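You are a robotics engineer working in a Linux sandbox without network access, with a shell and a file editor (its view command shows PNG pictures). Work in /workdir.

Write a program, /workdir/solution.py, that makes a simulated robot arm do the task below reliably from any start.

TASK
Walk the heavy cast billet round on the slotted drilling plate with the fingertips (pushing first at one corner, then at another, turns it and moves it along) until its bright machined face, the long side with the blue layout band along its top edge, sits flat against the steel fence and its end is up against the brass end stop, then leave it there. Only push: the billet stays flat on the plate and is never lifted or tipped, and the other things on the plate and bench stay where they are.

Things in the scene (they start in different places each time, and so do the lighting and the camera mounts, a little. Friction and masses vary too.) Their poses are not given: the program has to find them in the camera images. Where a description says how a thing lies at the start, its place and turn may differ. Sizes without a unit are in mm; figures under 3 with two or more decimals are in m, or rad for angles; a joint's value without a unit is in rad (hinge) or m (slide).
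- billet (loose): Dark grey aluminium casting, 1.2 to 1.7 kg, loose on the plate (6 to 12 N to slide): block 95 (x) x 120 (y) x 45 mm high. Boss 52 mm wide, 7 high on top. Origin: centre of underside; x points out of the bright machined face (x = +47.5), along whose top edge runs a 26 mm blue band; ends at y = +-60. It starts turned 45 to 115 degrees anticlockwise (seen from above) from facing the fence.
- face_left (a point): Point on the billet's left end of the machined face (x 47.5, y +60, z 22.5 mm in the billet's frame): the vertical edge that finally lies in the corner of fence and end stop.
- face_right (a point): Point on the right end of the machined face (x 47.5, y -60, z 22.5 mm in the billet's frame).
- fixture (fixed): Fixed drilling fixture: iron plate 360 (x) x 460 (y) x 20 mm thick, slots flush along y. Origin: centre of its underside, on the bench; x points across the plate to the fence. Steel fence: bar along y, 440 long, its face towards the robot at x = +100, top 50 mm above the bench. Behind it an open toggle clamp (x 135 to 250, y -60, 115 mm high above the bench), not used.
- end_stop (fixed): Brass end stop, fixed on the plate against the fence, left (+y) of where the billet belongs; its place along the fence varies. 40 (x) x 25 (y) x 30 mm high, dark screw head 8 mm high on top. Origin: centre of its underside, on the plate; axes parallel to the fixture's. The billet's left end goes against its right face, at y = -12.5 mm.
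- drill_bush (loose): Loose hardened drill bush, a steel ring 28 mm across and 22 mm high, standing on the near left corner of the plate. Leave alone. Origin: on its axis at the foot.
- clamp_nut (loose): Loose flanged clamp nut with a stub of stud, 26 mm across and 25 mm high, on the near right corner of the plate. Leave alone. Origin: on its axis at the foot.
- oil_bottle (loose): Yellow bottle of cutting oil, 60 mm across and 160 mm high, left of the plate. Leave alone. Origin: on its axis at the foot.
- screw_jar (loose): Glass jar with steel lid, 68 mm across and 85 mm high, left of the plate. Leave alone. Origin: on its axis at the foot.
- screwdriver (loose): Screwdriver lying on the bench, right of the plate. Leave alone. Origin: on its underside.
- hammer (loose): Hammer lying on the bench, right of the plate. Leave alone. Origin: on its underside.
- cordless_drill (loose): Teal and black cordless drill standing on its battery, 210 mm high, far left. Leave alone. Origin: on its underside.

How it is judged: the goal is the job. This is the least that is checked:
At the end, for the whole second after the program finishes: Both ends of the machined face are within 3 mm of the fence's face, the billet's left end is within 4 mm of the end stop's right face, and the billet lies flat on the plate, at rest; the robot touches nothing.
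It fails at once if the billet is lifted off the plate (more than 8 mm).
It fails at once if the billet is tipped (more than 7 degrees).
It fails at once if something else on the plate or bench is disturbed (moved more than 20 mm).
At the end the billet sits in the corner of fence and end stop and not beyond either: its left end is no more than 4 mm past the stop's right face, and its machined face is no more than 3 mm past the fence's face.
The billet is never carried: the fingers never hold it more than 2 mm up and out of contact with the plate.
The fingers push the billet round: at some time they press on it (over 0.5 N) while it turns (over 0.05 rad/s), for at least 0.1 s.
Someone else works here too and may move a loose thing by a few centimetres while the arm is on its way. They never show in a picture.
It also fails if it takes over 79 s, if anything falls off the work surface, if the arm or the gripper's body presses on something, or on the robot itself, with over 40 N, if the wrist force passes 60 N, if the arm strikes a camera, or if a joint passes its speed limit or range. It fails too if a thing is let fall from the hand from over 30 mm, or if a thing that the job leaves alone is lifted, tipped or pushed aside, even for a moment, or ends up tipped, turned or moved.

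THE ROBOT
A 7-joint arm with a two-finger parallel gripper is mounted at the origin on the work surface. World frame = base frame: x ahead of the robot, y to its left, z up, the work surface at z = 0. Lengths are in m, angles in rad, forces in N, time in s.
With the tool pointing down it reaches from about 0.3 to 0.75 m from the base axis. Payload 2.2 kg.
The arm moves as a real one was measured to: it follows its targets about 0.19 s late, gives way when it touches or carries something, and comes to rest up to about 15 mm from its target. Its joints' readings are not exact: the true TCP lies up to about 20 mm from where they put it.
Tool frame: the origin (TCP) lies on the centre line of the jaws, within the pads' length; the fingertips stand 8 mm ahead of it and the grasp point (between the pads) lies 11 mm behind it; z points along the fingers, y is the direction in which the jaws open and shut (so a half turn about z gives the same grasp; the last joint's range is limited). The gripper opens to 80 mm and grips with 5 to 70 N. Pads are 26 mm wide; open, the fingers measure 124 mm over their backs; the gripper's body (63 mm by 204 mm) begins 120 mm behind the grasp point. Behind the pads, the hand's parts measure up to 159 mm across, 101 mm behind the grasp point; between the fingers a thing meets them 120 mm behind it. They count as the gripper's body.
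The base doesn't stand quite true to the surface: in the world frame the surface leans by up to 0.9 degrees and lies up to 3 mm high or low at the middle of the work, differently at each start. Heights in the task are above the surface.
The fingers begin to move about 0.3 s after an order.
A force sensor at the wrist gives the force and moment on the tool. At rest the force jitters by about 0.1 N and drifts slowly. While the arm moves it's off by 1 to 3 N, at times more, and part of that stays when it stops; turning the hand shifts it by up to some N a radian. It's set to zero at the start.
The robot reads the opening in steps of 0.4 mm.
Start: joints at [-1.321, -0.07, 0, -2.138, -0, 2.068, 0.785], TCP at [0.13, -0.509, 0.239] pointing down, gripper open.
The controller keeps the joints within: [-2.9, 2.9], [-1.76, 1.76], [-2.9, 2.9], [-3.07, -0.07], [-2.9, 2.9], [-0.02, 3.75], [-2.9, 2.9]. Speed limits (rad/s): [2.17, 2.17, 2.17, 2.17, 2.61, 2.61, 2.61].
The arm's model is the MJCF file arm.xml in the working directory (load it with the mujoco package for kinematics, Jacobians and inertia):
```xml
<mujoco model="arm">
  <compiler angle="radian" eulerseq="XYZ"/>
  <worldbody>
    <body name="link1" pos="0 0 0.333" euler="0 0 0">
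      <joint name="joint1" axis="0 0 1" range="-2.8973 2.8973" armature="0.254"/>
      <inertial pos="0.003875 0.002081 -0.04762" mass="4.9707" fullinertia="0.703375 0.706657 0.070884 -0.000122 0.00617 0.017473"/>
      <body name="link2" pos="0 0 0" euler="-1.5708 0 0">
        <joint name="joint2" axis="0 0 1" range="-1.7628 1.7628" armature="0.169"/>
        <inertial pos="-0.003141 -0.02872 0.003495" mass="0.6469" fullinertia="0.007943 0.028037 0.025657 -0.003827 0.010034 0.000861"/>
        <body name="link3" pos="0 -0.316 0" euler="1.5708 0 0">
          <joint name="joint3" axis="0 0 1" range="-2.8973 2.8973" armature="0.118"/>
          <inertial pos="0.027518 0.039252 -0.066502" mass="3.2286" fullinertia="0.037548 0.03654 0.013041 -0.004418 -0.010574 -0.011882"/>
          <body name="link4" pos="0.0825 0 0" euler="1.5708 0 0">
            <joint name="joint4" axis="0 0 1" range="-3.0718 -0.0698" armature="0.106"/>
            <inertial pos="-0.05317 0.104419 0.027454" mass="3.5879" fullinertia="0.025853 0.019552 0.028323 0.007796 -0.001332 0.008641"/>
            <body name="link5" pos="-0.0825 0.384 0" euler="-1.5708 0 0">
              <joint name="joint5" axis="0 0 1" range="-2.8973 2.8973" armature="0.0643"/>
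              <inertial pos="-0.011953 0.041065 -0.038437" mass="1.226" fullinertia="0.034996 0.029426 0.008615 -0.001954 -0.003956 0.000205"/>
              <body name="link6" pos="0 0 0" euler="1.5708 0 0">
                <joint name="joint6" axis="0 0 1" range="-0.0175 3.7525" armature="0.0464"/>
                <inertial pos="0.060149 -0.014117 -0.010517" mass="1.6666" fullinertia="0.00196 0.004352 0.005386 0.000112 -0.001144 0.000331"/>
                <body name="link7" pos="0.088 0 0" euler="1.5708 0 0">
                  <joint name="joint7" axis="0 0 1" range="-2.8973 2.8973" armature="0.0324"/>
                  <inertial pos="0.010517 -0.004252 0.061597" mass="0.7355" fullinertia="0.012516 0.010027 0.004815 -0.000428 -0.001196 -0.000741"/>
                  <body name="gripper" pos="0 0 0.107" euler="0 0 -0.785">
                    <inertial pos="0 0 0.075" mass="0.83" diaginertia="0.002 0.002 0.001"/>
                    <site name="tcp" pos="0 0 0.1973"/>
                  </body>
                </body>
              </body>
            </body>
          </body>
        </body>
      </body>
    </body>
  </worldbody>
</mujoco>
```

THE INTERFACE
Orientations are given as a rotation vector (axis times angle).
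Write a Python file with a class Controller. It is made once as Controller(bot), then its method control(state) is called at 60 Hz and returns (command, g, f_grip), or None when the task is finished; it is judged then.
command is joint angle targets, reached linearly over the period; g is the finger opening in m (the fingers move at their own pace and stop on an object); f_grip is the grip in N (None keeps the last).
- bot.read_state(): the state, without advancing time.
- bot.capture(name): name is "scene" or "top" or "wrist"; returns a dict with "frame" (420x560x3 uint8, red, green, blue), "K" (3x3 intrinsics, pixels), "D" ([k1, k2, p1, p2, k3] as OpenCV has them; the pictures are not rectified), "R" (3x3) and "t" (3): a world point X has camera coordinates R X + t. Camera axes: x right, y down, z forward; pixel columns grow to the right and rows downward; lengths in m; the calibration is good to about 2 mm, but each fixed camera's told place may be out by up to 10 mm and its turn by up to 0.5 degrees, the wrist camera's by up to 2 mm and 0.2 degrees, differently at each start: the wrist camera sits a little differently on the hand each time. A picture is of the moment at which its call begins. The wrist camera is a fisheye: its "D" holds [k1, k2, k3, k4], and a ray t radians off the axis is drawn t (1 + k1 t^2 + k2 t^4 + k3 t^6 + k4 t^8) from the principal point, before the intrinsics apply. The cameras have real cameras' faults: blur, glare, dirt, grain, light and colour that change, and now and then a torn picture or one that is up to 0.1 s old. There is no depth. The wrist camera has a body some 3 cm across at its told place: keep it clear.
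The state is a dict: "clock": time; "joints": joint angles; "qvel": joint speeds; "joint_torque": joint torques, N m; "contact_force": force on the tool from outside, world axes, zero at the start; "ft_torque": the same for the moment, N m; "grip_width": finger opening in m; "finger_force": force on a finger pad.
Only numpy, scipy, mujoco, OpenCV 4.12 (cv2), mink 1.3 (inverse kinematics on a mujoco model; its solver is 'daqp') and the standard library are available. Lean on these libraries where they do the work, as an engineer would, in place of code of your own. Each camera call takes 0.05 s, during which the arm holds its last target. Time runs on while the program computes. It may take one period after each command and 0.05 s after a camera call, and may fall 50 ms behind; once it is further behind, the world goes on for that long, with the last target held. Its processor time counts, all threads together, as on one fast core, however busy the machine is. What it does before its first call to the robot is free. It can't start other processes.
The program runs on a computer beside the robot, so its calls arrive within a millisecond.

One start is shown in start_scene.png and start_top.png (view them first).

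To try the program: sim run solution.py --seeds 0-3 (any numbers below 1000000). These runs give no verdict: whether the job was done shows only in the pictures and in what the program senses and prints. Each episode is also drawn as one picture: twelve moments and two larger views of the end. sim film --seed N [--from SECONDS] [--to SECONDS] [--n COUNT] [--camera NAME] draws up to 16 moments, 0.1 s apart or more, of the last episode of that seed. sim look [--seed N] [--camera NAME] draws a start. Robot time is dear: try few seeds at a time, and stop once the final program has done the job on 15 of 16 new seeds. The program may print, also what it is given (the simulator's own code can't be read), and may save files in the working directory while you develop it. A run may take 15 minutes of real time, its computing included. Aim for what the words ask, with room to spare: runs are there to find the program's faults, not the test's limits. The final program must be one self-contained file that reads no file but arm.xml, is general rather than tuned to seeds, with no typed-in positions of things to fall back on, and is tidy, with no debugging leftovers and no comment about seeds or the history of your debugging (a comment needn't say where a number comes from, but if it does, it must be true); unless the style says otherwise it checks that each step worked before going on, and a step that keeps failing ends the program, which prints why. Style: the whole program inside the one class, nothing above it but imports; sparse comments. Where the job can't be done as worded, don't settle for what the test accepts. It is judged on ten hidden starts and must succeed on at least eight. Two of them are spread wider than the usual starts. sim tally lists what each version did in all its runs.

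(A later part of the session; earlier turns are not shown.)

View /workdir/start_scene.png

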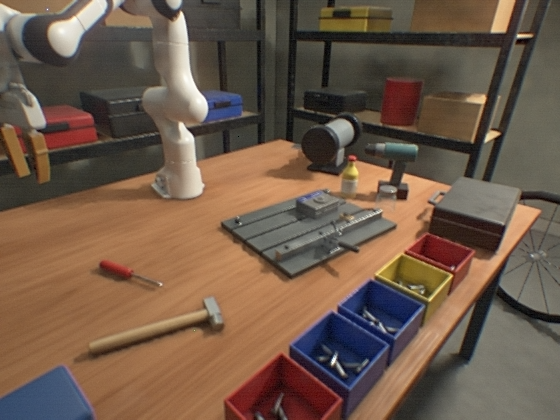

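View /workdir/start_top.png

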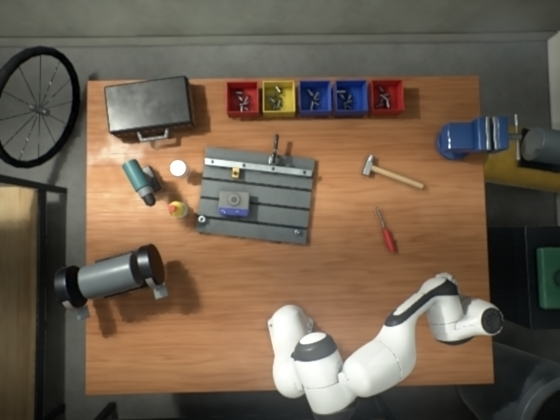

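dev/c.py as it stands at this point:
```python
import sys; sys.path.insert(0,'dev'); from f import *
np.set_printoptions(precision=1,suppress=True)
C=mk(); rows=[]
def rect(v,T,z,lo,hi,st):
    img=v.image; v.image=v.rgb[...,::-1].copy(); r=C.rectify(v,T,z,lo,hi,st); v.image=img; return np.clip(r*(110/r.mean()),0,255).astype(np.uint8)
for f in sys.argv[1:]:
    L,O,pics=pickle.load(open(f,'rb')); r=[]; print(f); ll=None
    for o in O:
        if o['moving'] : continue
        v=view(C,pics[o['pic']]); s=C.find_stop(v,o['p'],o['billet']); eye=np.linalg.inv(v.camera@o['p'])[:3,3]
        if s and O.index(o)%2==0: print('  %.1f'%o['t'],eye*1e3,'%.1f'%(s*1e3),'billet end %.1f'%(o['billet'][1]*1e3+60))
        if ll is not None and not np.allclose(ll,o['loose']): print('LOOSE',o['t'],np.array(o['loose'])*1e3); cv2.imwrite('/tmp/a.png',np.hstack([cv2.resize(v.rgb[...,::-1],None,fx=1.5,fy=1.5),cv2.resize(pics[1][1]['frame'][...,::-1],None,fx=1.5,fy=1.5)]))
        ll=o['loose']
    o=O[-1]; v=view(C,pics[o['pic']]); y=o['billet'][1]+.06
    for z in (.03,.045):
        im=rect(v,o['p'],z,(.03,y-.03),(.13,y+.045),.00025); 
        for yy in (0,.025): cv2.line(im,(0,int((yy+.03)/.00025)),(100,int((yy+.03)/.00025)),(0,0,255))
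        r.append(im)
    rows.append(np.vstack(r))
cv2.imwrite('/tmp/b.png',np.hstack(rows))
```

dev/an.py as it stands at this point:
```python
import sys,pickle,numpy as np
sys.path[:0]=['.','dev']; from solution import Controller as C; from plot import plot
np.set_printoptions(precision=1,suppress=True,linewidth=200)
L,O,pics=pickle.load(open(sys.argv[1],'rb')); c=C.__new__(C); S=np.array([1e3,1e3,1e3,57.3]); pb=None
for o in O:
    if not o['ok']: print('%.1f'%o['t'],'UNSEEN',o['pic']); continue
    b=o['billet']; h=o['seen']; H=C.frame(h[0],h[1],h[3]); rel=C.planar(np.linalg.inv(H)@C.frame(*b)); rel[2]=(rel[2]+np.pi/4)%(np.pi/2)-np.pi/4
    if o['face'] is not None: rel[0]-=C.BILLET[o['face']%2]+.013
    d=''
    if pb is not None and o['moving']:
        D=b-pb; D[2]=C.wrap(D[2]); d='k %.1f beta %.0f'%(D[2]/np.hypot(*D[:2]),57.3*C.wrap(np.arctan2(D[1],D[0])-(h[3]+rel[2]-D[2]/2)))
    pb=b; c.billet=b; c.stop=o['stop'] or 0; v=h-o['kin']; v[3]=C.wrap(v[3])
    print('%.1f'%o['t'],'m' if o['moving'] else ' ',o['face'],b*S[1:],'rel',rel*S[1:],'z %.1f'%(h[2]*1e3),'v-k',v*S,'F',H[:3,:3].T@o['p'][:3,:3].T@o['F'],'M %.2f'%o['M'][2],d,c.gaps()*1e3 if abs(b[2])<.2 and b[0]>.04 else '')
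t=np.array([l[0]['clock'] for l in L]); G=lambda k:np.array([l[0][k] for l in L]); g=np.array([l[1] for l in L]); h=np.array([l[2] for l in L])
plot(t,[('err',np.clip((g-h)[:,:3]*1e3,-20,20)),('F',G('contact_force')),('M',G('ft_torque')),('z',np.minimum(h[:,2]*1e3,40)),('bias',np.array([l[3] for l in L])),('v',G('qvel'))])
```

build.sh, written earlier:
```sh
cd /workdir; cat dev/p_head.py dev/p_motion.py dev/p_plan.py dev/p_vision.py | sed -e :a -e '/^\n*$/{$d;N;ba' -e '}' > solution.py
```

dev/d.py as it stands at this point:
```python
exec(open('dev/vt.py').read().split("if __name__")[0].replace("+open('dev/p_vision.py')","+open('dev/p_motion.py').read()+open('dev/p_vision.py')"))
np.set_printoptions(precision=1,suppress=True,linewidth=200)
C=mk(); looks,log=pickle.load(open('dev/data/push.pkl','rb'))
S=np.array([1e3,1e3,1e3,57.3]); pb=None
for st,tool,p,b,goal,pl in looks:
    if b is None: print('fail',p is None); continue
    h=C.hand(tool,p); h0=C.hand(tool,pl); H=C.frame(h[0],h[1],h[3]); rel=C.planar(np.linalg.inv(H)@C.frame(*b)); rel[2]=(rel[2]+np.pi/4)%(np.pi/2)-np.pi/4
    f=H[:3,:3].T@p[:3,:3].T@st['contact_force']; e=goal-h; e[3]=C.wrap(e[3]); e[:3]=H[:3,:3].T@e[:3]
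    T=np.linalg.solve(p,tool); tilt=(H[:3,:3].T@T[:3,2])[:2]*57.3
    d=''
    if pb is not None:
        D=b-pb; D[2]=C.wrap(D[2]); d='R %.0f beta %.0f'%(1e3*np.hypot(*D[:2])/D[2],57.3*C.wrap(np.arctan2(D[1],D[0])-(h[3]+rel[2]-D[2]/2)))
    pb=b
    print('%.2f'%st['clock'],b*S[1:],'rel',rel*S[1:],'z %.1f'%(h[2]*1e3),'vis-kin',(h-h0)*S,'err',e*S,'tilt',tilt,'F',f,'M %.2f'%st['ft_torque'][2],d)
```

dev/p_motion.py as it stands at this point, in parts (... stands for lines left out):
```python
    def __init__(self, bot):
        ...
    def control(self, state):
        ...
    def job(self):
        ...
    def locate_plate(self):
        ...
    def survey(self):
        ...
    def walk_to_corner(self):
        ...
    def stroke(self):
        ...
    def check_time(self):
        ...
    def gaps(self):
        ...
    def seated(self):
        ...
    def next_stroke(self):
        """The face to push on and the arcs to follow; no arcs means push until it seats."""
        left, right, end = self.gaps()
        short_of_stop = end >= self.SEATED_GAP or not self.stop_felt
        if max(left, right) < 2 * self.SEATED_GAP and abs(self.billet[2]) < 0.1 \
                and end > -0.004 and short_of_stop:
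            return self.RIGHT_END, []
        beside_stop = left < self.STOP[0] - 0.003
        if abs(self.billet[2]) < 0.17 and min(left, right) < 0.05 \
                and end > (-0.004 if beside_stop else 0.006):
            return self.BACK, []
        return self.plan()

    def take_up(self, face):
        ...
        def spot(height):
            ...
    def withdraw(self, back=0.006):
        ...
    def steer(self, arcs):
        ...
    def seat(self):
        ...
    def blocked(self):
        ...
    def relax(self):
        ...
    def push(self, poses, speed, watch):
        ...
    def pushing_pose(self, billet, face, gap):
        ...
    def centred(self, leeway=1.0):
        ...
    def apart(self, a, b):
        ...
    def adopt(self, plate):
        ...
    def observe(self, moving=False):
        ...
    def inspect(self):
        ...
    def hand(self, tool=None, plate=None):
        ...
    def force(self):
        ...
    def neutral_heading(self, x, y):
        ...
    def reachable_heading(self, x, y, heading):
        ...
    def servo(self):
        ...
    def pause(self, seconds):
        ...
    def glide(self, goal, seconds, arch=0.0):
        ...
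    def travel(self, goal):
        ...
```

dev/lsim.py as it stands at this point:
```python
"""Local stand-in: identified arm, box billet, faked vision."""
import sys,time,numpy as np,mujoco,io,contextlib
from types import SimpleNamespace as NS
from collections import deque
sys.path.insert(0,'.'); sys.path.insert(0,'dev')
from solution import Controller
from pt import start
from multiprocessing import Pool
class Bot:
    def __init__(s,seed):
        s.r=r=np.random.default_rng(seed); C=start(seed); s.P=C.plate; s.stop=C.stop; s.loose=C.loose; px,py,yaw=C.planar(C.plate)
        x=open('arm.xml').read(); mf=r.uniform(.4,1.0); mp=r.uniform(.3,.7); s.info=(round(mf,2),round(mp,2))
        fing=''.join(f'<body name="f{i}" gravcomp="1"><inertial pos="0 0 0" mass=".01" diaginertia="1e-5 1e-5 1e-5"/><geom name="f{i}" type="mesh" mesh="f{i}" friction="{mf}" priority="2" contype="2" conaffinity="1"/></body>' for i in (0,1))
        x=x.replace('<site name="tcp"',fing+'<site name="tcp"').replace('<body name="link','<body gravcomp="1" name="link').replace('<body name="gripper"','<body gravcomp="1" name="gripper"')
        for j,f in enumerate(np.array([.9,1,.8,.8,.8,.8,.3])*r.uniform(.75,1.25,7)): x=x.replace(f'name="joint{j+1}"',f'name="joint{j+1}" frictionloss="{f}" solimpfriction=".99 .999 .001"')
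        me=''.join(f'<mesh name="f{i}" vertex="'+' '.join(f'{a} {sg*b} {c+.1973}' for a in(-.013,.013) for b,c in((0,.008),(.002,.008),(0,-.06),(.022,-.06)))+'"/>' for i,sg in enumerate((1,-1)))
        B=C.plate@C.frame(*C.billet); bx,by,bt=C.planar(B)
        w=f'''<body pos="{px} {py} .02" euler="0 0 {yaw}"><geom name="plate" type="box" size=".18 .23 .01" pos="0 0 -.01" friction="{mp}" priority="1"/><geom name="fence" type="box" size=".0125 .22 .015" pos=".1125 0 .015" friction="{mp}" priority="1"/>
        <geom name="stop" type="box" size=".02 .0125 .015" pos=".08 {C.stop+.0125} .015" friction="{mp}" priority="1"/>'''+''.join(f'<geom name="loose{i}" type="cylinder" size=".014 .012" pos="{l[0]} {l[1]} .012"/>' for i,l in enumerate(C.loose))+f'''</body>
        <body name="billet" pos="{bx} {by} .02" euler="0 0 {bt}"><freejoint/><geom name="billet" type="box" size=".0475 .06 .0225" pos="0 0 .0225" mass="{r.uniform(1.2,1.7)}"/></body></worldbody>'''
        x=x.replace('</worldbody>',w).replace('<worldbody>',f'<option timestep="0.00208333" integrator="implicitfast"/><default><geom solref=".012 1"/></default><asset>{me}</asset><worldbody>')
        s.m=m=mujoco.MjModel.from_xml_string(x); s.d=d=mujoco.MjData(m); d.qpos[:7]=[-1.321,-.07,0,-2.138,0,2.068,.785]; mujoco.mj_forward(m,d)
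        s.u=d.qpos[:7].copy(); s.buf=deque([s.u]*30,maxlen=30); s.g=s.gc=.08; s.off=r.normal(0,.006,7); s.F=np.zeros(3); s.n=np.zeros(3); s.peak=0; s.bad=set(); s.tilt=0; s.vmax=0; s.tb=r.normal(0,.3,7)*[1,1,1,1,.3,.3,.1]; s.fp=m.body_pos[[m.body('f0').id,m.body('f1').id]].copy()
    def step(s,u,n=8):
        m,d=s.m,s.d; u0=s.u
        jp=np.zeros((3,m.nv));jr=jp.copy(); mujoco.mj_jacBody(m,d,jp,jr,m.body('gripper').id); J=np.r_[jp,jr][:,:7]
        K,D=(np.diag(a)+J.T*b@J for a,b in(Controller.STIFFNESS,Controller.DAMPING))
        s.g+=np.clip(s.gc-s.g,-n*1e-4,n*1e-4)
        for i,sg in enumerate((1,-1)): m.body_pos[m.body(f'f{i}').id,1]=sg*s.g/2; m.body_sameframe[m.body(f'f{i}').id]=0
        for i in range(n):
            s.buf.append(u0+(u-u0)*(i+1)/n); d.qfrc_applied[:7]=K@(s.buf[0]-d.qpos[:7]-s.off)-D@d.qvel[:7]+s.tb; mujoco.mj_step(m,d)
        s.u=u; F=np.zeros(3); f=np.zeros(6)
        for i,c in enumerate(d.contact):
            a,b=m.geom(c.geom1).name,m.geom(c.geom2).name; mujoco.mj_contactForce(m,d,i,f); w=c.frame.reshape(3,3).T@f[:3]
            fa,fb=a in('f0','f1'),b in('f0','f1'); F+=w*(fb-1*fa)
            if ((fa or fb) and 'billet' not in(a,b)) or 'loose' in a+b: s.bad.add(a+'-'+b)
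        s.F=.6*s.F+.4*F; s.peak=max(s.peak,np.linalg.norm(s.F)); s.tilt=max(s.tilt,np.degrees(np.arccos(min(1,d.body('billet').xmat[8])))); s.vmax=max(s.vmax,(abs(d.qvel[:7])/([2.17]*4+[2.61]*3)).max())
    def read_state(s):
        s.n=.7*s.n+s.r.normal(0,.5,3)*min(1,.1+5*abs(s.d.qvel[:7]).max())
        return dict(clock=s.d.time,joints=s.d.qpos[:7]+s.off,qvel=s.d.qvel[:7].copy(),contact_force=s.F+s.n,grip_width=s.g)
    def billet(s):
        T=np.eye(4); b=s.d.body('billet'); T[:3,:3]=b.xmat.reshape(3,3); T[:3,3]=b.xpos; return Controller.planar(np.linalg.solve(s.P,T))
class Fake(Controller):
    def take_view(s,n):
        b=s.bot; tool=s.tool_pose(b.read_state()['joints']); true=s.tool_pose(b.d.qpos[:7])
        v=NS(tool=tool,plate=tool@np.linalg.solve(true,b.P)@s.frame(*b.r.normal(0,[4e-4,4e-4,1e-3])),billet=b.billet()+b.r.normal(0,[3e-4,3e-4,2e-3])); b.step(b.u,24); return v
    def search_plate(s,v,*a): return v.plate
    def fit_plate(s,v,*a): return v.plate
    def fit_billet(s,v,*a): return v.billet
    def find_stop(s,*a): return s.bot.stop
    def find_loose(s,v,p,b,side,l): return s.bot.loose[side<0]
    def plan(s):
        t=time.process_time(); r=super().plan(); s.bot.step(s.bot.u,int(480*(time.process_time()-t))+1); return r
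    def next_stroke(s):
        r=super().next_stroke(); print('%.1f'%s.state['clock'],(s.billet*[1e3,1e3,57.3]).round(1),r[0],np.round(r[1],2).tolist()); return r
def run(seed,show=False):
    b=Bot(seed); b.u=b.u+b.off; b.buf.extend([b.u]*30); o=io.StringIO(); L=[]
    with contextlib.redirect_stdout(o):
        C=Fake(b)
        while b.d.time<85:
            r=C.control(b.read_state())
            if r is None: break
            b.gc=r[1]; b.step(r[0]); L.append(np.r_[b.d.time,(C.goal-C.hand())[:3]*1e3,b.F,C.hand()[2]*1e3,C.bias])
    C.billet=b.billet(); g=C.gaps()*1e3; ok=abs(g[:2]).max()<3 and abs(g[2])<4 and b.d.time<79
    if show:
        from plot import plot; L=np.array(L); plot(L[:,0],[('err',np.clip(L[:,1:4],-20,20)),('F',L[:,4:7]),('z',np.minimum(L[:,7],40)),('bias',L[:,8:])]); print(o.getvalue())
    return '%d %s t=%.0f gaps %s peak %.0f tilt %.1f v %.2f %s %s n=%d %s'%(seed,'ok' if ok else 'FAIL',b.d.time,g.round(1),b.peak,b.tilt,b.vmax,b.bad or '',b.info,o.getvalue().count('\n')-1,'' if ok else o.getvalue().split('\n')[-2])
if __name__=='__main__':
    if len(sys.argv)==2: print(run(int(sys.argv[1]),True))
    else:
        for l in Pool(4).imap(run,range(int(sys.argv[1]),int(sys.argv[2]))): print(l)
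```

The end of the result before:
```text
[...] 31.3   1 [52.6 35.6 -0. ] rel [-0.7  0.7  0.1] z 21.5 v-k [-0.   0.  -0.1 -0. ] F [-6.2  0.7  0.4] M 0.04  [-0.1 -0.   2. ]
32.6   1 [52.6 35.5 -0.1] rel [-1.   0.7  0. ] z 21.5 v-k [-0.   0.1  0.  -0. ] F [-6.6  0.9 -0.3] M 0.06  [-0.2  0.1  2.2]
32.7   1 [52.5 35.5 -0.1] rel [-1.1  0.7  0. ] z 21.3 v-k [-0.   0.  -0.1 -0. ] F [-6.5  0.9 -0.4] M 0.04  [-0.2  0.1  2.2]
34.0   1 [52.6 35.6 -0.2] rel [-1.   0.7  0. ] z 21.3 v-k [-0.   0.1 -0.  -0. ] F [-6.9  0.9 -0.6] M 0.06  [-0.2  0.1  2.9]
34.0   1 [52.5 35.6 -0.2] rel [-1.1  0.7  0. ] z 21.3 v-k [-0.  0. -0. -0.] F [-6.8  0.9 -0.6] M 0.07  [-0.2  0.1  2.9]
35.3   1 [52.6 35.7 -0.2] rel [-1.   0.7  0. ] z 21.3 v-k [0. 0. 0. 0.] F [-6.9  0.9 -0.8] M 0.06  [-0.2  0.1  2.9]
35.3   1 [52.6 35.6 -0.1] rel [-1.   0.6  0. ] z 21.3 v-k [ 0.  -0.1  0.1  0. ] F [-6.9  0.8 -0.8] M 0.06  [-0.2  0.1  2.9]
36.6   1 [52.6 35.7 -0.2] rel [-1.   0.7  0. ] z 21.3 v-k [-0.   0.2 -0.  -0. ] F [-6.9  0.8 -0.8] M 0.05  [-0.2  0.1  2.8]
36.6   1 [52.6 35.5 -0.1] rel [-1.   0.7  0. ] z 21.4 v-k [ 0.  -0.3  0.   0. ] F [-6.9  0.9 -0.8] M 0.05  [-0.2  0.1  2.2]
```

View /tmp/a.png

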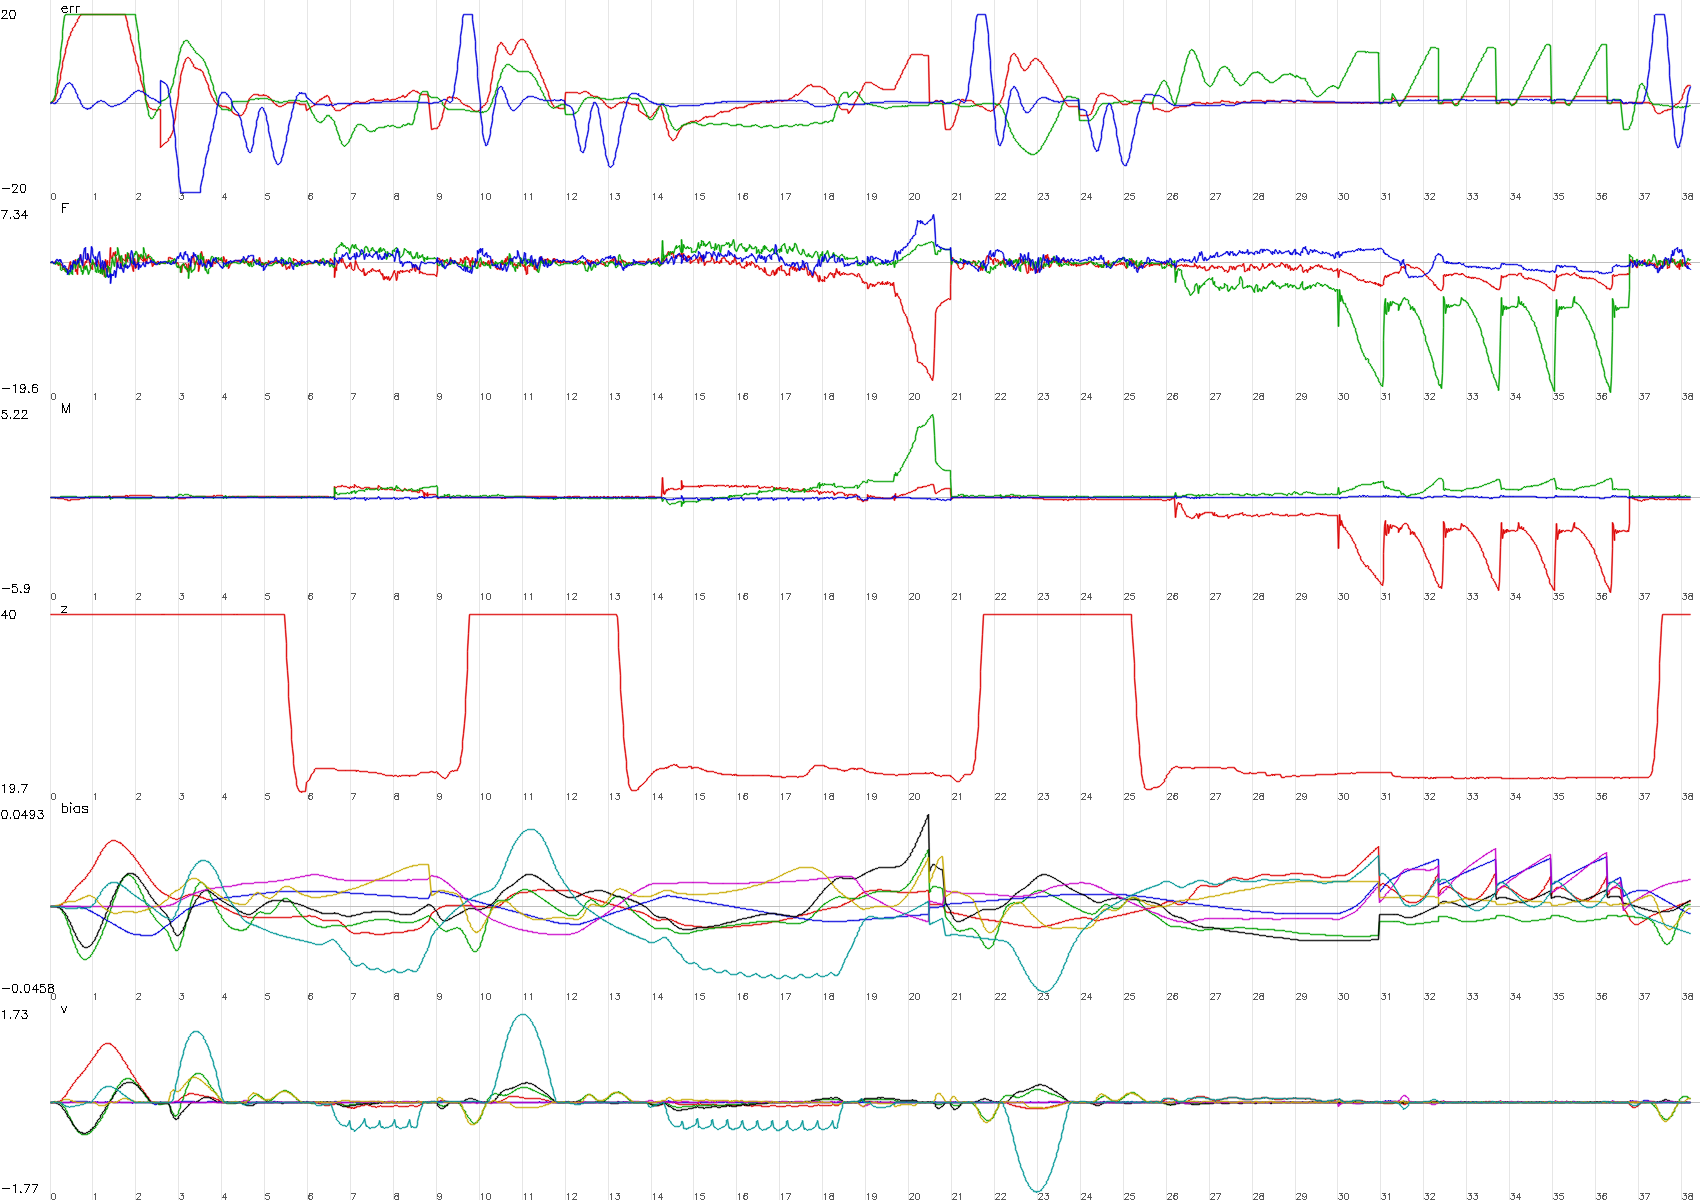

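```bash
cd /workdir; python - <<'E'
s=open('dev/p_motion.py').read()
a=s.index("        short_of_stop ="); b=s.index("        return self.plan()")
s=s[:a]+'''        _, y, turn = self.billet
        if max(abs(left), abs(right)) < 2 * self.SEATED_GAP and end > -0.004 \\
                and (end >= self.SEATED_GAP or not self.stop_felt):
            return self.RIGHT_END, []
        margin = -0.004 if left < self.STOP[0] - 0.003 else 0.005
        passes_stop = min(end, self.stop - y - self.BILLET[1]) > margin
        if abs(turn) < 0.17 and min(left, right) < 0.05 and passes_stop:
            return self.BACK, []
'''+s[b:]
open('dev/p_motion.py','w').write(s)
s=open('dev/lsim.py').read()
s=s.replace('''size=".0475 .06 .0225" pos="0 0 .0225" mass="{r.uniform(1.2,1.7)}"/>''','''size=".0475 .06 .022" pos="0 0 .023" mass="{r.uniform(1.2,1.7)}"/>'''+''.join('<geom name="billet_%d%d" size=".004" mass="1e-4" pos="%g %g .004"/>'%(i,j,i*.028,j*.034) for i in(-1,1) for j in(-1,1)))
s=s.replace("mp=r.uniform(.3,.7)","mp=r.uniform(.2,.7)")
s=s.replace("    def fit_billet(s,v,*a): return v.billet","    def fit_billet(s,v,*a): return None if s.bot.r.random()<.08 or s.bot.blind<s.bot.d.time<s.bot.blind+2 else v.billet")
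s=s.replace("def find_stop(s,*a): return s.bot.stop","def find_stop(s,*a): return s.bot.stop+.0018")
s=s.replace("    with contextlib","    b.blind=b.r.uniform(3,70); trig=b.r.uniform(.05,.25); moved=False\n    with contextlib")
s=s.replace("            b.gc=r[1]",'''            if not moved and b.d.time>1 and np.linalg.norm(b.d.site_xpos[0]-b.d.body('billet').xpos)<trig+.07 and b.d.site_xpos[0][2]>.075:
                moved=True; T=start(seed)
                for _ in range(50):
                    a=b.r.uniform(0,6.28); p=b.billet()+[.03*np.cos(a),.03*np.sin(a),b.r.normal(0,.1)]; f,l,n,sd=T.clearances(p[0],p[1],np.cos(p[2]),np.sin(p[2]),*T.BILLET)
                    if min(f,l)>.02 and min(n,sd)>0: x,y,t=T.planar(b.P@T.frame(*p)); b.d.qpos[7:9]=x,y; b.d.qpos[10:]=np.cos(t/2),0,0,np.sin(t/2); break
            b.gc=r[1]''').replace("C.billet=b.billet(); g","C.billet=b.billet(); C.stop=b.stop; g")
open('dev/lsim.py','w').write(s)
E
sh dev/build.sh; export OMP_NUM_THREADS=1 OPENBLAS_NUM_THREADS=1; GAP=.02 python dev/lsim.py 0 100
```

```text
0 ok t=57 gaps [0.1 0.3 0.1] peak 19 tilt 0.1 v 0.74  (0.78, 0.33) n=7 
1 ok t=30 gaps [0.1 0.1 0. ] peak 21 tilt 0.2 v 0.78  (0.71, 0.68) n=4 
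2 ok t=35 gaps [0. 0. 0.] peak 20 tilt 0.1 v 0.70  (0.56, 0.35) n=4 
3 ok t=50 gaps [0. 0. 0.] peak 19 tilt 0.1 v 0.72  (0.45, 0.32) n=7 
4 ok t=32 gaps [0.1 0.3 0.1] peak 21 tilt 0.1 v 0.74  (0.97, 0.46) n=5 
5 ok t=39 gaps [0.3 0.4 0. ] peak 28 tilt 0.1 v 0.71  (0.88, 0.6) n=6 
6 ok t=54 gaps [0.  0.  0.1] peak 20 tilt 0.1 v 0.75  (0.72, 0.37) n=9 
7 ok t=43 gaps [0.6 0.6 0. ] peak 24 tilt 0.2 v 0.67  (0.78, 0.65) n=10 
8 ok t=34 gaps [0.2 0.2 0. ] peak 27 tilt 0.2 v 0.69  (0.6, 0.69) n=8 
9 ok t=22 gaps [0.1 0.4 0.1] peak 20 tilt 0.1 v 0.66  (0.92, 0.34) n=3 
10 ok t=38 gaps [0. 0. 0.] peak 20 tilt 0.1 v 0.68  (0.97, 0.3) n=6 
11 ok t=23 gaps [0.  0.8 0.3] peak 21 tilt 0.1 v 0.69  (0.48, 0.45) n=3 
12 ok t=46 gaps [0.  0.4 0.1] peak 27 tilt 0.2 v 0.80  (0.55, 0.67) n=9 
13 ok t=28 gaps [0.  0.1 0.2] peak 30 tilt 0.1 v 0.66  (0.92, 0.63) n=8 
14 ok t=30 gaps [0.7 1.1 0.1] peak 21 tilt 0.1 v 0.68  (0.9, 0.38) n=4 
15 ok t=37 gaps [0.  0.3 0.1] peak 28 tilt 0.2 v 0.67  (0.82, 0.61) n=8 
16 ok t=32 gaps [0.  0.3 0.1] peak 21 tilt 0.1 v 0.70  (0.74, 0.42) n=6 
17 ok t=40 gaps [0.7 1.1 0.2] peak 19 tilt 0.1 v 0.74  (0.91, 0.28) n=5 
18 ok t=30 gaps [0.1 0.2 0. ] peak 21 tilt 0.2 v 0.77  (0.64, 0.56) n=4 
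19 FAIL t=3 gaps [235.9 183.5 -59.1] peak 0 tilt 0.0 v 0.58  (0.65, 0.66) n=0 Giving up at 2.8 s: there is no room for any chain of pushes
20 ok t=21 gaps [0.  0.2 0.1] peak 21 tilt 0.2 v 0.68  (0.57, 0.43) n=3 
21 ok t=32 gaps [0.  0.3 0.1] peak 21 tilt 0.1 v 0.69  (0.87, 0.5) n=5 
22 ok t=27 gaps [0.  0.5 0.2] peak 19 tilt 0.1 v 0.73  (0.62, 0.3) n=4 
23 ok t=22 gaps [0.1 0.1 0. ] peak 23 tilt 0.2 v 0.67  (0.82, 0.52) n=5 
24 ok t=46 gaps [0.  0.  0.1] peak 21 tilt 0.1 v 0.69  (0.6, 0.4) n=5 
25 ok t=22 gaps [0.1 0.3 0.1] peak 19 tilt 0.1 v 0.67  (0.5, 0.2) n=3 
26 ok t=28 gaps [0.1 0.3 0.1] peak 20 tilt 0.1 v 0.67  (0.69, 0.32) n=4 
27 ok t=29 gaps [0.  0.4 0.1] peak 21 tilt 0.1 v 0.70  (0.82, 0.36) n=4 
28 ok t=44 gaps [0.  0.2 0.1] peak 22 tilt 0.3 v 0.68  (0.91, 0.64) n=8 
29 ok t=35 gaps [0.4 1.1 0.2] peak 20 tilt 0.1 v 0.74  (0.43, 0.45) n=4 
30 ok t=29 gaps [0.1 0.2 0. ] peak 20 tilt 0.1 v 0.70  (0.54, 0.41) n=4 
31 ok t=46 gaps [0.  0.  0.1] peak 19 tilt 0.1 v 0.74  (0.94, 0.23) n=5 
32 ok t=26 gaps [0.1 0.5 0.1] peak 21 tilt 0.1 v 0.67  (0.5, 0.49) n=3 
33 ok t=37 gaps [0. 0. 0.] peak 21 tilt 0.2 v 0.68  (0.67, 0.48) n=5 
34 ok t=46 gaps [0.  0.5 0.2] peak 28 tilt 0.1 v 0.75  (0.4, 0.64) n=8 
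35 ok t=45 gaps [0.  0.  0.1] peak 22 tilt 0.1 v 0.67  (0.6, 0.43) n=6 
36 ok t=33 gaps [0.1 0.2 0. ] peak 20 tilt 0.1 v 0.75  (0.51, 0.4) n=5 
37 ok t=47 gaps [0.1 0.5 0.1] peak 21 tilt 0.1 v 0.74  (0.82, 0.53) n=9 
38 ok t=31 gaps [0.  0.4 0.1] peak 20 tilt 0.1 v 0.72  (0.69, 0.32) n=4 
39 ok t=32 gaps [0.  0.4 0.1] peak 22 tilt 0.1 v 0.73  (0.7, 0.47) n=4 
40 ok t=43 gaps [0.  0.3 0.1] peak 22 tilt 0.1 v 0.70  (0.84, 0.55) n=6 
41 ok t=31 gaps [0.  0.1 0. ] peak 22 tilt 0.2 v 0.69  (0.97, 0.58) n=6 
42 ok t=32 gaps [0. 0. 0.] peak 21 tilt 0.1 v 0.66  (0.86, 0.42) n=6 
43 ok t=35 gaps [0.  0.4 0.1] peak 19 tilt 0.1 v 0.74  (0.79, 0.22) n=6 
44 ok t=45 gaps [0.1 0.6 0.2] peak 20 tilt 0.1 v 0.77  (0.47, 0.33) n=5 
45 ok t=39 gaps [0.1 0.1 0. ] peak 21 tilt 0.1 v 0.70  (0.74, 0.46) n=7 
46 ok t=58 gaps [0.1 0.6 0.2] peak 19 tilt 0.1 v 0.74  (0.94, 0.24) n=7 
47 ok t=27 gaps [0.  0.3 0.1] peak 20 tilt 0.2 v 0.72  (0.85, 0.58) n=3 
48 ok t=38 gaps [0.1 0.1 0. ] peak 21 tilt 0.1 v 0.67  (0.63, 0.5) n=5 
49 ok t=22 gaps [0.1 0.2 0. ] peak 21 tilt 0.1 v 0.71  (0.62, 0.5) n=3 
50 ok t=47 gaps [0.8 1.  0.1] peak 21 tilt 0.1 v 0.74  (0.87, 0.62) n=6 
51 ok t=46 gaps [0.1 0.3 0.1] peak 20 tilt 0.1 v 0.74  (0.97, 0.35) n=6 
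52 ok t=35 gaps [0.  0.4 0.1] peak 20 tilt 0.1 v 0.73  (0.77, 0.49) n=5 
53 ok t=23 gaps [0.  0.3 0.1] peak 21 tilt 0.2 v 0.69  (0.41, 0.56) n=3 
54 ok t=52 gaps [0.  0.3 0.1] peak 21 tilt 0.1 v 0.69  (0.53, 0.46) n=6 
55 ok t=38 gaps [0.  0.1 0. ] peak 22 tilt 0.2 v 0.73  (0.9, 0.64) n=7 
56 ok t=63 gaps [0.  0.2 0.1] peak 19 tilt 0.1 v 0.73  (0.84, 0.21) n=7 
57 ok t=38 gaps [0.  0.  0.1] peak 21 tilt 0.1 v 0.68  (0.81, 0.43) n=4 
58 ok t=54 gaps [0.1 0.1 0. ] peak 24 tilt 0.1 v 0.72  (0.59, 0.64) n=11 
59 ok t=31 gaps [0.  0.2 0.1] peak 26 tilt 0.2 v 0.67  (0.75, 0.61) n=11 
60 ok t=42 gaps [0.1 0.6 0.2] peak 19 tilt 0.1 v 0.69  (0.59, 0.21) n=5 
61 ok t=42 gaps [0.1 0.2 0. ] peak 24 tilt 0.1 v 0.69  (0.62, 0.59) n=7 
62 ok t=46 gaps [0.  0.4 0.1] peak 22 tilt 0.2 v 0.75  (0.77, 0.57) n=8 
63 ok t=33 gaps [0.  0.1 0.7] peak 27 tilt 0.2 v 0.67  (0.74, 0.7) n=13 
64 ok t=51 gaps [0.1 0.2 0. ] peak 21 tilt 0.2 v 0.74  (0.97, 0.46) n=6 
65 FAIL t=5 gaps [ 158.5   62.7 -158.9] peak 0 tilt 0.0 v 0.52  (0.43, 0.46) n=1 Giving up at 4.7 s: there is no room for any chain of pushes
66 ok t=42 gaps [0.  0.1 0. ] peak 23 tilt 0.2 v 0.74  (0.95, 0.55) n=8 
67 ok t=38 gaps [0.2 0.8 0.2] peak 19 tilt 0.1 v 0.65  (0.65, 0.26) n=6 
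68 ok t=51 gaps [1.2 1.3 0. ] peak 23 tilt 0.1 v 0.71  (0.69, 0.62) n=10 
69 ok t=33 gaps [0.  0.  0.1] peak 21 tilt 0.1 v 0.66  (0.75, 0.46) n=5 
70 ok t=49 gaps [0.1 0.5 0.2] peak 21 tilt 0.1 v 0.76  (0.63, 0.56) n=5 
71 ok t=38 gaps [0. 0. 0.] peak 20 tilt 0.1 v 0.76  (0.55, 0.46) n=5 
72 ok t=34 gaps [0.1 0.7 0.2] peak 19 tilt 0.1 v 0.66  (0.9, 0.2) n=5 
73 ok t=23 gaps [0.  0.9 0.3] peak 21 tilt 0.1 v 0.68  (0.7, 0.35) n=3 
74 ok t=29 gaps [0. 0. 0.] peak 20 tilt 0.1 v 0.66  (0.94, 0.46) n=4 
75 ok t=41 gaps [0. 0. 0.] peak 19 tilt 0.1 v 0.66  (0.53, 0.28) n=5 
76 ok t=37 gaps [0.8 0.8 0. ] peak 23 tilt 0.2 v 0.67  (0.88, 0.69) n=9 
77 ok t=37 gaps [0.1 0.2 0. ] peak 20 tilt 0.1 v 0.74  (0.87, 0.48) n=5 
78 ok t=32 gaps [0.1 0.1 0. ] peak 21 tilt 0.2 v 0.75  (0.65, 0.66) n=6 
79 ok t=39 gaps [0. 0. 0.] peak 19 tilt 0.1 v 0.65  (0.95, 0.24) n=5 
80 ok t=29 gaps [0.1 0.3 0.1] peak 19 tilt 0.1 v 0.68  (0.84, 0.21) n=3 
81 ok t=51 gaps [0.  0.  0.1] peak 19 tilt 0.1 v 0.74  (0.66, 0.31) n=8 
82 ok t=40 gaps [0. 0. 0.] peak 23 tilt 0.3 v 0.74  (1.0, 0.63) n=7 
83 ok t=39 gaps [0.3 0.3 0. ] peak 19 tilt 0.1 v 0.70  (0.59, 0.22) n=6 
84 ok t=45 gaps [0.1 0.2 0. ] peak 25 tilt 0.1 v 0.67  (0.84, 0.65) n=8 
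85 ok t=31 gaps [0.6 1.  0.1] peak 21 tilt 0.1 v 0.72  (0.43, 0.44) n=4 
86 ok t=45 gaps [0. 0. 0.] peak 19 tilt 0.1 v 0.71  (0.77, 0.29) n=5 
87 ok t=53 gaps [0.  0.2 0.1] peak 21 tilt 0.1 v 0.74  (0.74, 0.59) n=6 
88 ok t=45 gaps [0.  0.  0.2] peak 21 tilt 0.1 v 0.75  (0.52, 0.55) n=6 
89 ok t=31 gaps [0.  0.  0.1] peak 20 tilt 0.2 v 0.66  (0.75, 0.58) n=4 
90 ok t=34 gaps [0.1 0.5 0.1] peak 21 tilt 0.1 v 0.73  (0.62, 0.54) n=5 
91 ok t=35 gaps [0.1 0.2 0. ] peak 20 tilt 0.1 v 0.68  (0.57, 0.66) n=6 
92 ok t=33 gaps [0.1 0.7 0.2] peak 19 tilt 0.1 v 0.67  (0.76, 0.24) n=6 
93 ok t=39 gaps [0.  0.4 0.1] peak 21 tilt 0.1 v 0.67  (0.99, 0.47) n=6 
94 ok t=28 gaps [0. 0. 0.] peak 20 tilt 0.1 v 0.67  (0.54, 0.59) n=5 
95 ok t=26 gaps [0.  0.3 0.1] peak 23 tilt 0.2 v 0.67  (0.72, 0.66) n=6 
96 ok t=28 gaps [0.  0.5 0.1] peak 20 tilt 0.1 v 0.69  (0.84, 0.57) n=4 
97 ok t=41 gaps [0.  0.3 0.1] peak 21 tilt 0.1 v 0.67  (0.8, 0.42) n=5 
98 ok t=31 gaps [0. 0. 0.] peak 20 tilt 0.1 v 0.68  (0.97, 0.63) n=4 
99 ok t=38 gaps [0.1 0.6 0.2] peak 21 tilt 0.1 v 0.75  (0.7, 0.48) n=6
```

```bash
cd /workdir; mv dev/data/run_* dev/old; sim run dev/logged.py --seeds 0-1 | grep -v drawn;  sim run dev/logged.py --seeds 6-11 | grep -v drawn
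```

```text
seed 0: ran (36.12 s)
  peaks (forces smoothed over 0.04 s; joint_speed as a share of its limit): {'wrist_N': 18.95, 'joint_speed': 0.69}
  printed:
    2.8 [ -26.5   10.1 -160.7] [151.4 191.2 173.1] 1 [[-0.12, 10.0, 0.03], [-0.24, 19.0, 0.04]]
    10.1 [ 12.6 -44.1 -99. ] [ 35.6 154.1 211.6] 0 [[0.0, 0.0, 0.01], [-0.24, 19.0, 0.09]]
    20.1 [  48.6 -120.6   -0.8] [  3.    4.8 172.5] 0 []
    21.8 [  52.4 -120.3   -0.4] [ -0.4   0.5 171.8] 1 []
    Seated: gaps to the fence -0.3 and -0.2 mm, to the stop 1.0 mm
    dev/data/run_19261744009.pkl stop 111.0 [array([-120.,  172.]), array([-120., -184.])] unseen 0 of 55
seed 1: ran (30.31 s, 0.07 s of it while the program computed)
  peaks (forces smoothed over 0.04 s; joint_speed as a share of its limit): {'wrist_N': 20.19, 'joint_speed': 0.74}
  printed:
    2.7 [  -7.9 -133.   174.3] [161.1 149.1 259.6] 0 [[0.24, -19.0, 0.11], [0.12, -10.0, 0.1]]
    16.6 [ 16.6 -12.1  -3.1] [32.8 39.3 26.4] 0 []
    19.3 [ 52.7 -12.6  -0.1] [-0.3 -0.1 24.4] 1 []
    Seated: gaps to the fence -0.3 and -0.1 mm, to the stop 1.5 mm
    dev/data/run_19241916097.pkl stop 72.7 [array([-146.,  198.]), array([-148., -188.])] unseen 0 of 42
2 run
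seed 6: ran (26.76 s, 0.09 s of it while the program computed)
  peaks (forces smoothed over 0.04 s; joint_speed as a share of its limit): {'wrist_N': 18.81, 'joint_speed': 0.73}
  printed:
    2.7 [-34.  -63.7 114.9] [208.4  99.6 134.3] 0 [[0.24, -19.0, 0.11], [-0.22, 0.0, 0.03], [-0.12, 10.0, 0.01]]
    13.7 [40.9  4.7  0.9] [12.6 10.7 22.9] 0 []
    15.7 [52.9  4.9 -0.1] [-0.5 -0.3 23.6] 1 []
    Seated: gaps to the fence -0.1 and 0.4 mm, to the stop -0.1 mm
    dev/data/run_19351175696.pkl stop 88.2 [array([-156.,  202.]), array([-152., -194.])] unseen 0 of 35
seed 7: ran (35.73 s, 0.05 s of it while the program computed)
  peaks (forces smoothed over 0.04 s; joint_speed as a share of its limit): {'wrist_N': 19.18, 'joint_speed': 0.77}
  printed:
    2.8 [  17.3 -108.1  179.5] [130.7 129.6 275.3] 3 [[0.22, 0.0, 0.03]]
    8.1 [ 11.2 -78.  178.9] [137.4 135.2 244.8] 3 [[0.22, 0.0, 0.01]]
    8.8 [  8.8 -64.5 179.3] [139.4 138.  231.7] 0 [[0.24, -19.0, 0.16], [0.12, -10.0, 0.01], [-0.22, 0.0, 0.03]]
    22.8 [21.6 26.9 -0.5] [30.4 31.4 21.1] 0 []
    25.1 [52.2 28.2  0.1] [ 0.4  0.2 19.4] 1 []
    Seated: gaps to the fence 0.6 and 0.6 mm, to the stop 0.5 mm
    dev/data/run_19379408372.pkl stop 107.5 [array([-148.,  190.]), array([-120., -182.])] unseen 0 of 52
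seed 8: ran (22.82 s, 0.17 s of it while the program computed)
  peaks (forces smoothed over 0.04 s; joint_speed as a share of its limit): {'wrist_N': 19.3, 'joint_speed': 0.67}
  printed:
    2.8 [ -6.5 -70.1 -19.2] [41.9 81.4 98. ] 0 [[-0.12, 10.0, 0.03]]
    8.0 [ 23.5 -78.8  -1.4] [27.5 30.5 88.9] 0 []
    10.5 [ 52.6 -77.8   0.1] [ 0.  -0.1 86.6] 1 []
    Seated: gaps to the fence -0.4 and 0.3 mm, to the stop -0.2 mm
    dev/data/run_19330724405.pkl stop 68.6 [array([-150.,  186.]), array([-138., -184.])] unseen 0 of 26
seed 9: ran (23.48 s, 0.08 s of it while the program computed)
  peaks (forces smoothed over 0.04 s; joint_speed as a share of its limit): {'wrist_N': 18.93, 'joint_speed': 0.67}
  printed:
    2.8 [-58.5 -26.1  50.3] [174.3  82.   62.6] 0 [[0.12, -10.0, 0.09]]
    10.0 [17.5 19.  -1.5] [33.4 36.6 33.6] 0 []
    12.4 [53.1 17.1 -0. ] [-0.6 -0.5 34.3] 1 []
    Seated: gaps to the fence -0.1 and 0.3 mm, to the stop 0.7 mm
    dev/data/run_19334325546.pkl stop 111.2 [array([-150.,  198.]), array([-142., -180.])] unseen 0 of 28
seed 10: ran (35.26 s, 0.07 s of it while the program computed)
  peaks (forces smoothed over 0.04 s; joint_speed as a share of its limit): {'wrist_N': 19.44, 'joint_speed': 0.75}
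  printed:
    2.8 [ -27.6  142.4 -116.2] [ 94.8 202.4 -24.1] 2 [[-0.24, 19.0, 0.03]]
    8.5 [-16.6 170.9 -83.2] [ 51.4 170.6 -82.8] 0 [[-0.22, 0.0, 0.09], [0.0, 4.0, 0.07], [-0.24, 19.0, 0.06]]
    22.2 [ 32.4 -25.8  -1.6] [18.5 21.7 15.2] 0 []
    24.5 [ 52.6 -24.   -0.1] [-0.2  0.  12.2] 1 []
    Seated: gaps to the fence -0.4 and -0.1 mm, to the stop 1.0 mm
    dev/data/run_19423574570.pkl stop 49.0 [array([-134.,  196.]), array([-148., -180.])] unseen 0 of 46
seed 11: ran (31.21 s, 0.09 s of it while the program computed)
  peaks (forces smoothed over 0.04 s; joint_speed as a share of its limit): {'wrist_N': 19.22, 'joint_speed': 0.7}
  printed:
    2.9 [-78.1  39.6  85.3] [234.  114.4  19.4] 3 [[0.12, -10.0, 0.09]]
    10.2 [ 0.1  4.2 33.1] [92.9 27.3 31.4] 0 [[0.24, -19.0, 0.03]]
    17.3 [24.6 16.8  0.3] [28.1 27.6 34.7] 0 []
    19.9 [52.6 16.1  0.1] [ 0.1 -0.2 35.6] 1 []
    Seated: gaps to the fence 0.5 and 0.5 mm, to the stop -0.1 mm
    dev/data/run_19415050442.pkl stop 112.3 [array([-134.,  188.]), array([-126., -188.])] unseen 0 of 37
6 run
```

```bash
cd /workdir; python dev/c.py dev/data/run_19261744009.pkl dev/data/run_19241916097.pkl dev/data/run_19423574570.pkl dev/data/run_19334325546.pkl | tail -30; python dev/an.py dev/data/run_19241916097.pkl | tail -12; ls -t pics | head -8; cp $(ls -t pics/film_*_10.png | head -1) /tmp/c.png
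```

View /tmp/b.png

View /tmp/c.png

```text
dev/data/run_19261744009.pkl
  2.6 [-14.1   1.1 383.7] 110.7 billet end 69.8
  4.4 [-34.9  17.8 267.4] 110.9 billet end 70.2
  33.2 [ 60.9  54.9 206. ] 113.4 billet end 111.1
  34.5 [ 56.8  46.5 273.4] 111.5 billet end 110.0
dev/data/run_19241916097.pkl
  2.6 [-29.6  12.  387.1] 71.6 billet end -72.7
  22.4 [ 63.6 -17.9 266.3] 71.5 billet end 47.0
  28.6 [ 59.5   8.6 275.5] 72.7 billet end 71.3
dev/data/run_19423574570.pkl
  2.7 [-26.3  -3.3 386.9] 49.1 billet end 202.4
  4.5 [-17.5 144.8 266.1] 48.1 billet end 202.1
  6.2 [-18.8 142.2 205.7] 48.0 billet end 202.1
  12.8 [-30.8 165.3 263.4] 48.1 billet end 231.3
  27.6 [ 63.3 -28.7 265.9] 48.5 billet end 35.8
  32.3 [ 61.2  -8.1 206. ] 51.3 billet end 48.8
  33.6 [ 61.4 -14.5 274.9] 49.5 billet end 48.2
dev/data/run_19334325546.pkl
  2.7 [-12.5  -2.1 386.4] 111.3 billet end 33.8
  15.6 [ 61.9   9.1 266.9] 110.9 billet end 76.6
  20.5 [ 60.1  53.2 205.9] 113.4 billet end 111.3
  21.8 [ 59.9  46.  270.8] 112.5 billet end 110.6
16.6   0 [ 16.6 -12.1  -3.1] rel [ 0.1 -4.7  0.1] z 21.7 v-k [ 0.   0.2  0.  -0. ] F [-1.5  0.5 -0.1] M -0.03  
17.0 m 0 [ 20.7 -13.8  -2. ] rel [-1.3 -1.1 -0.1] z 21.4 v-k [ 0.1  0.2 -0.  -0. ] F [-3.   0.5  0.4] M -0.00 k 4.4 beta -21 
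19.2   0 [ 52.6 -12.7  -0.1] rel [-0.1 -1.7 -0. ] z 21.8 v-k [0.  1.1 0.5 0. ] F [-6.7 -0.5  2.1] M -0.23  [-0.2  0.1 24.5]
19.3   0 [ 52.7 -12.6  -0.1] rel [-0.1 -1.7 -0. ] z 21.8 v-k [0.1 0.2 0.1 0. ] F [-6.3 -0.5  2. ] M -0.25  [-0.3 -0.1 24.4]
22.4   None [ 52.9 -13.    0.2] rel [78.   4.3 -0.3] z 80.7 v-k [4.8 6.  1.5 0.1] F [ 0.5 -0.3 -0.1] M 0.01  [-0.2 -0.7 24.3]
22.5   None [ 52.9 -12.9   0.1] rel [78.   4.4 -0.4] z 80.7 v-k [ 0.  0. -0.  0.] F [ 0.5 -0.3 -0. ] M 0.00  [-0.3 -0.6 24.3]
24.1   1 [ 52.8 -11.5   0.1] rel [12.4  1.4  0. ] z 20.8 v-k [ 1.  -1.   0.1 -0.1] F [ 0.  -0.1 -0.2] M 0.01  [-0.2 -0.4 22.9]
24.2   1 [ 52.9 -11.5   0.1] rel [12.2  1.4 -0. ] z 20.7 v-k [ 0.   0.1 -0.  -0. ] F [ 0.  -0.1 -0.1] M 0.01  [-0.3 -0.5 23. ]
27.2   1 [52.6 12.8 -0.1] rel [0.3 0.5 0.1] z 21.7 v-k [-1.4 -0.4 -0.9 -0. ] F [-6.6 -0.4 -0.8] M -0.10  [-0.3 -0.  -1.2]
27.3   1 [52.6 12.8 -0.1] rel [0.4 0.5 0. ] z 21.6 v-k [-0.  -0.  -0.2 -0. ] F [-6.5 -0.4 -0.9] M -0.12  [-0.3  0.  -1.2]
28.6   None [52.8 11.3 -0.1] rel [77.3  0.5 -0.1] z 90.5 v-k [-0.5  0.7  0.5  0.1] F [-0.4 -0.   1.7] M 0.00  [-0.4 -0.2  1.4]
28.6   None [52.7 11.3 -0.1] rel [77.3  0.2 -0.1] z 90.3 v-k [-0.1 -0.2 -0.1 -0. ] F [-0.4 -0.1  1.3] M 0.01  [-0.3 -0.1  1.5]
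film_29_11.png
film_29_10.png
film_29_9.png
film_29_8.png
film_29_7.png
film_29_6.png
film_23_1.png
film_23_0.png
```

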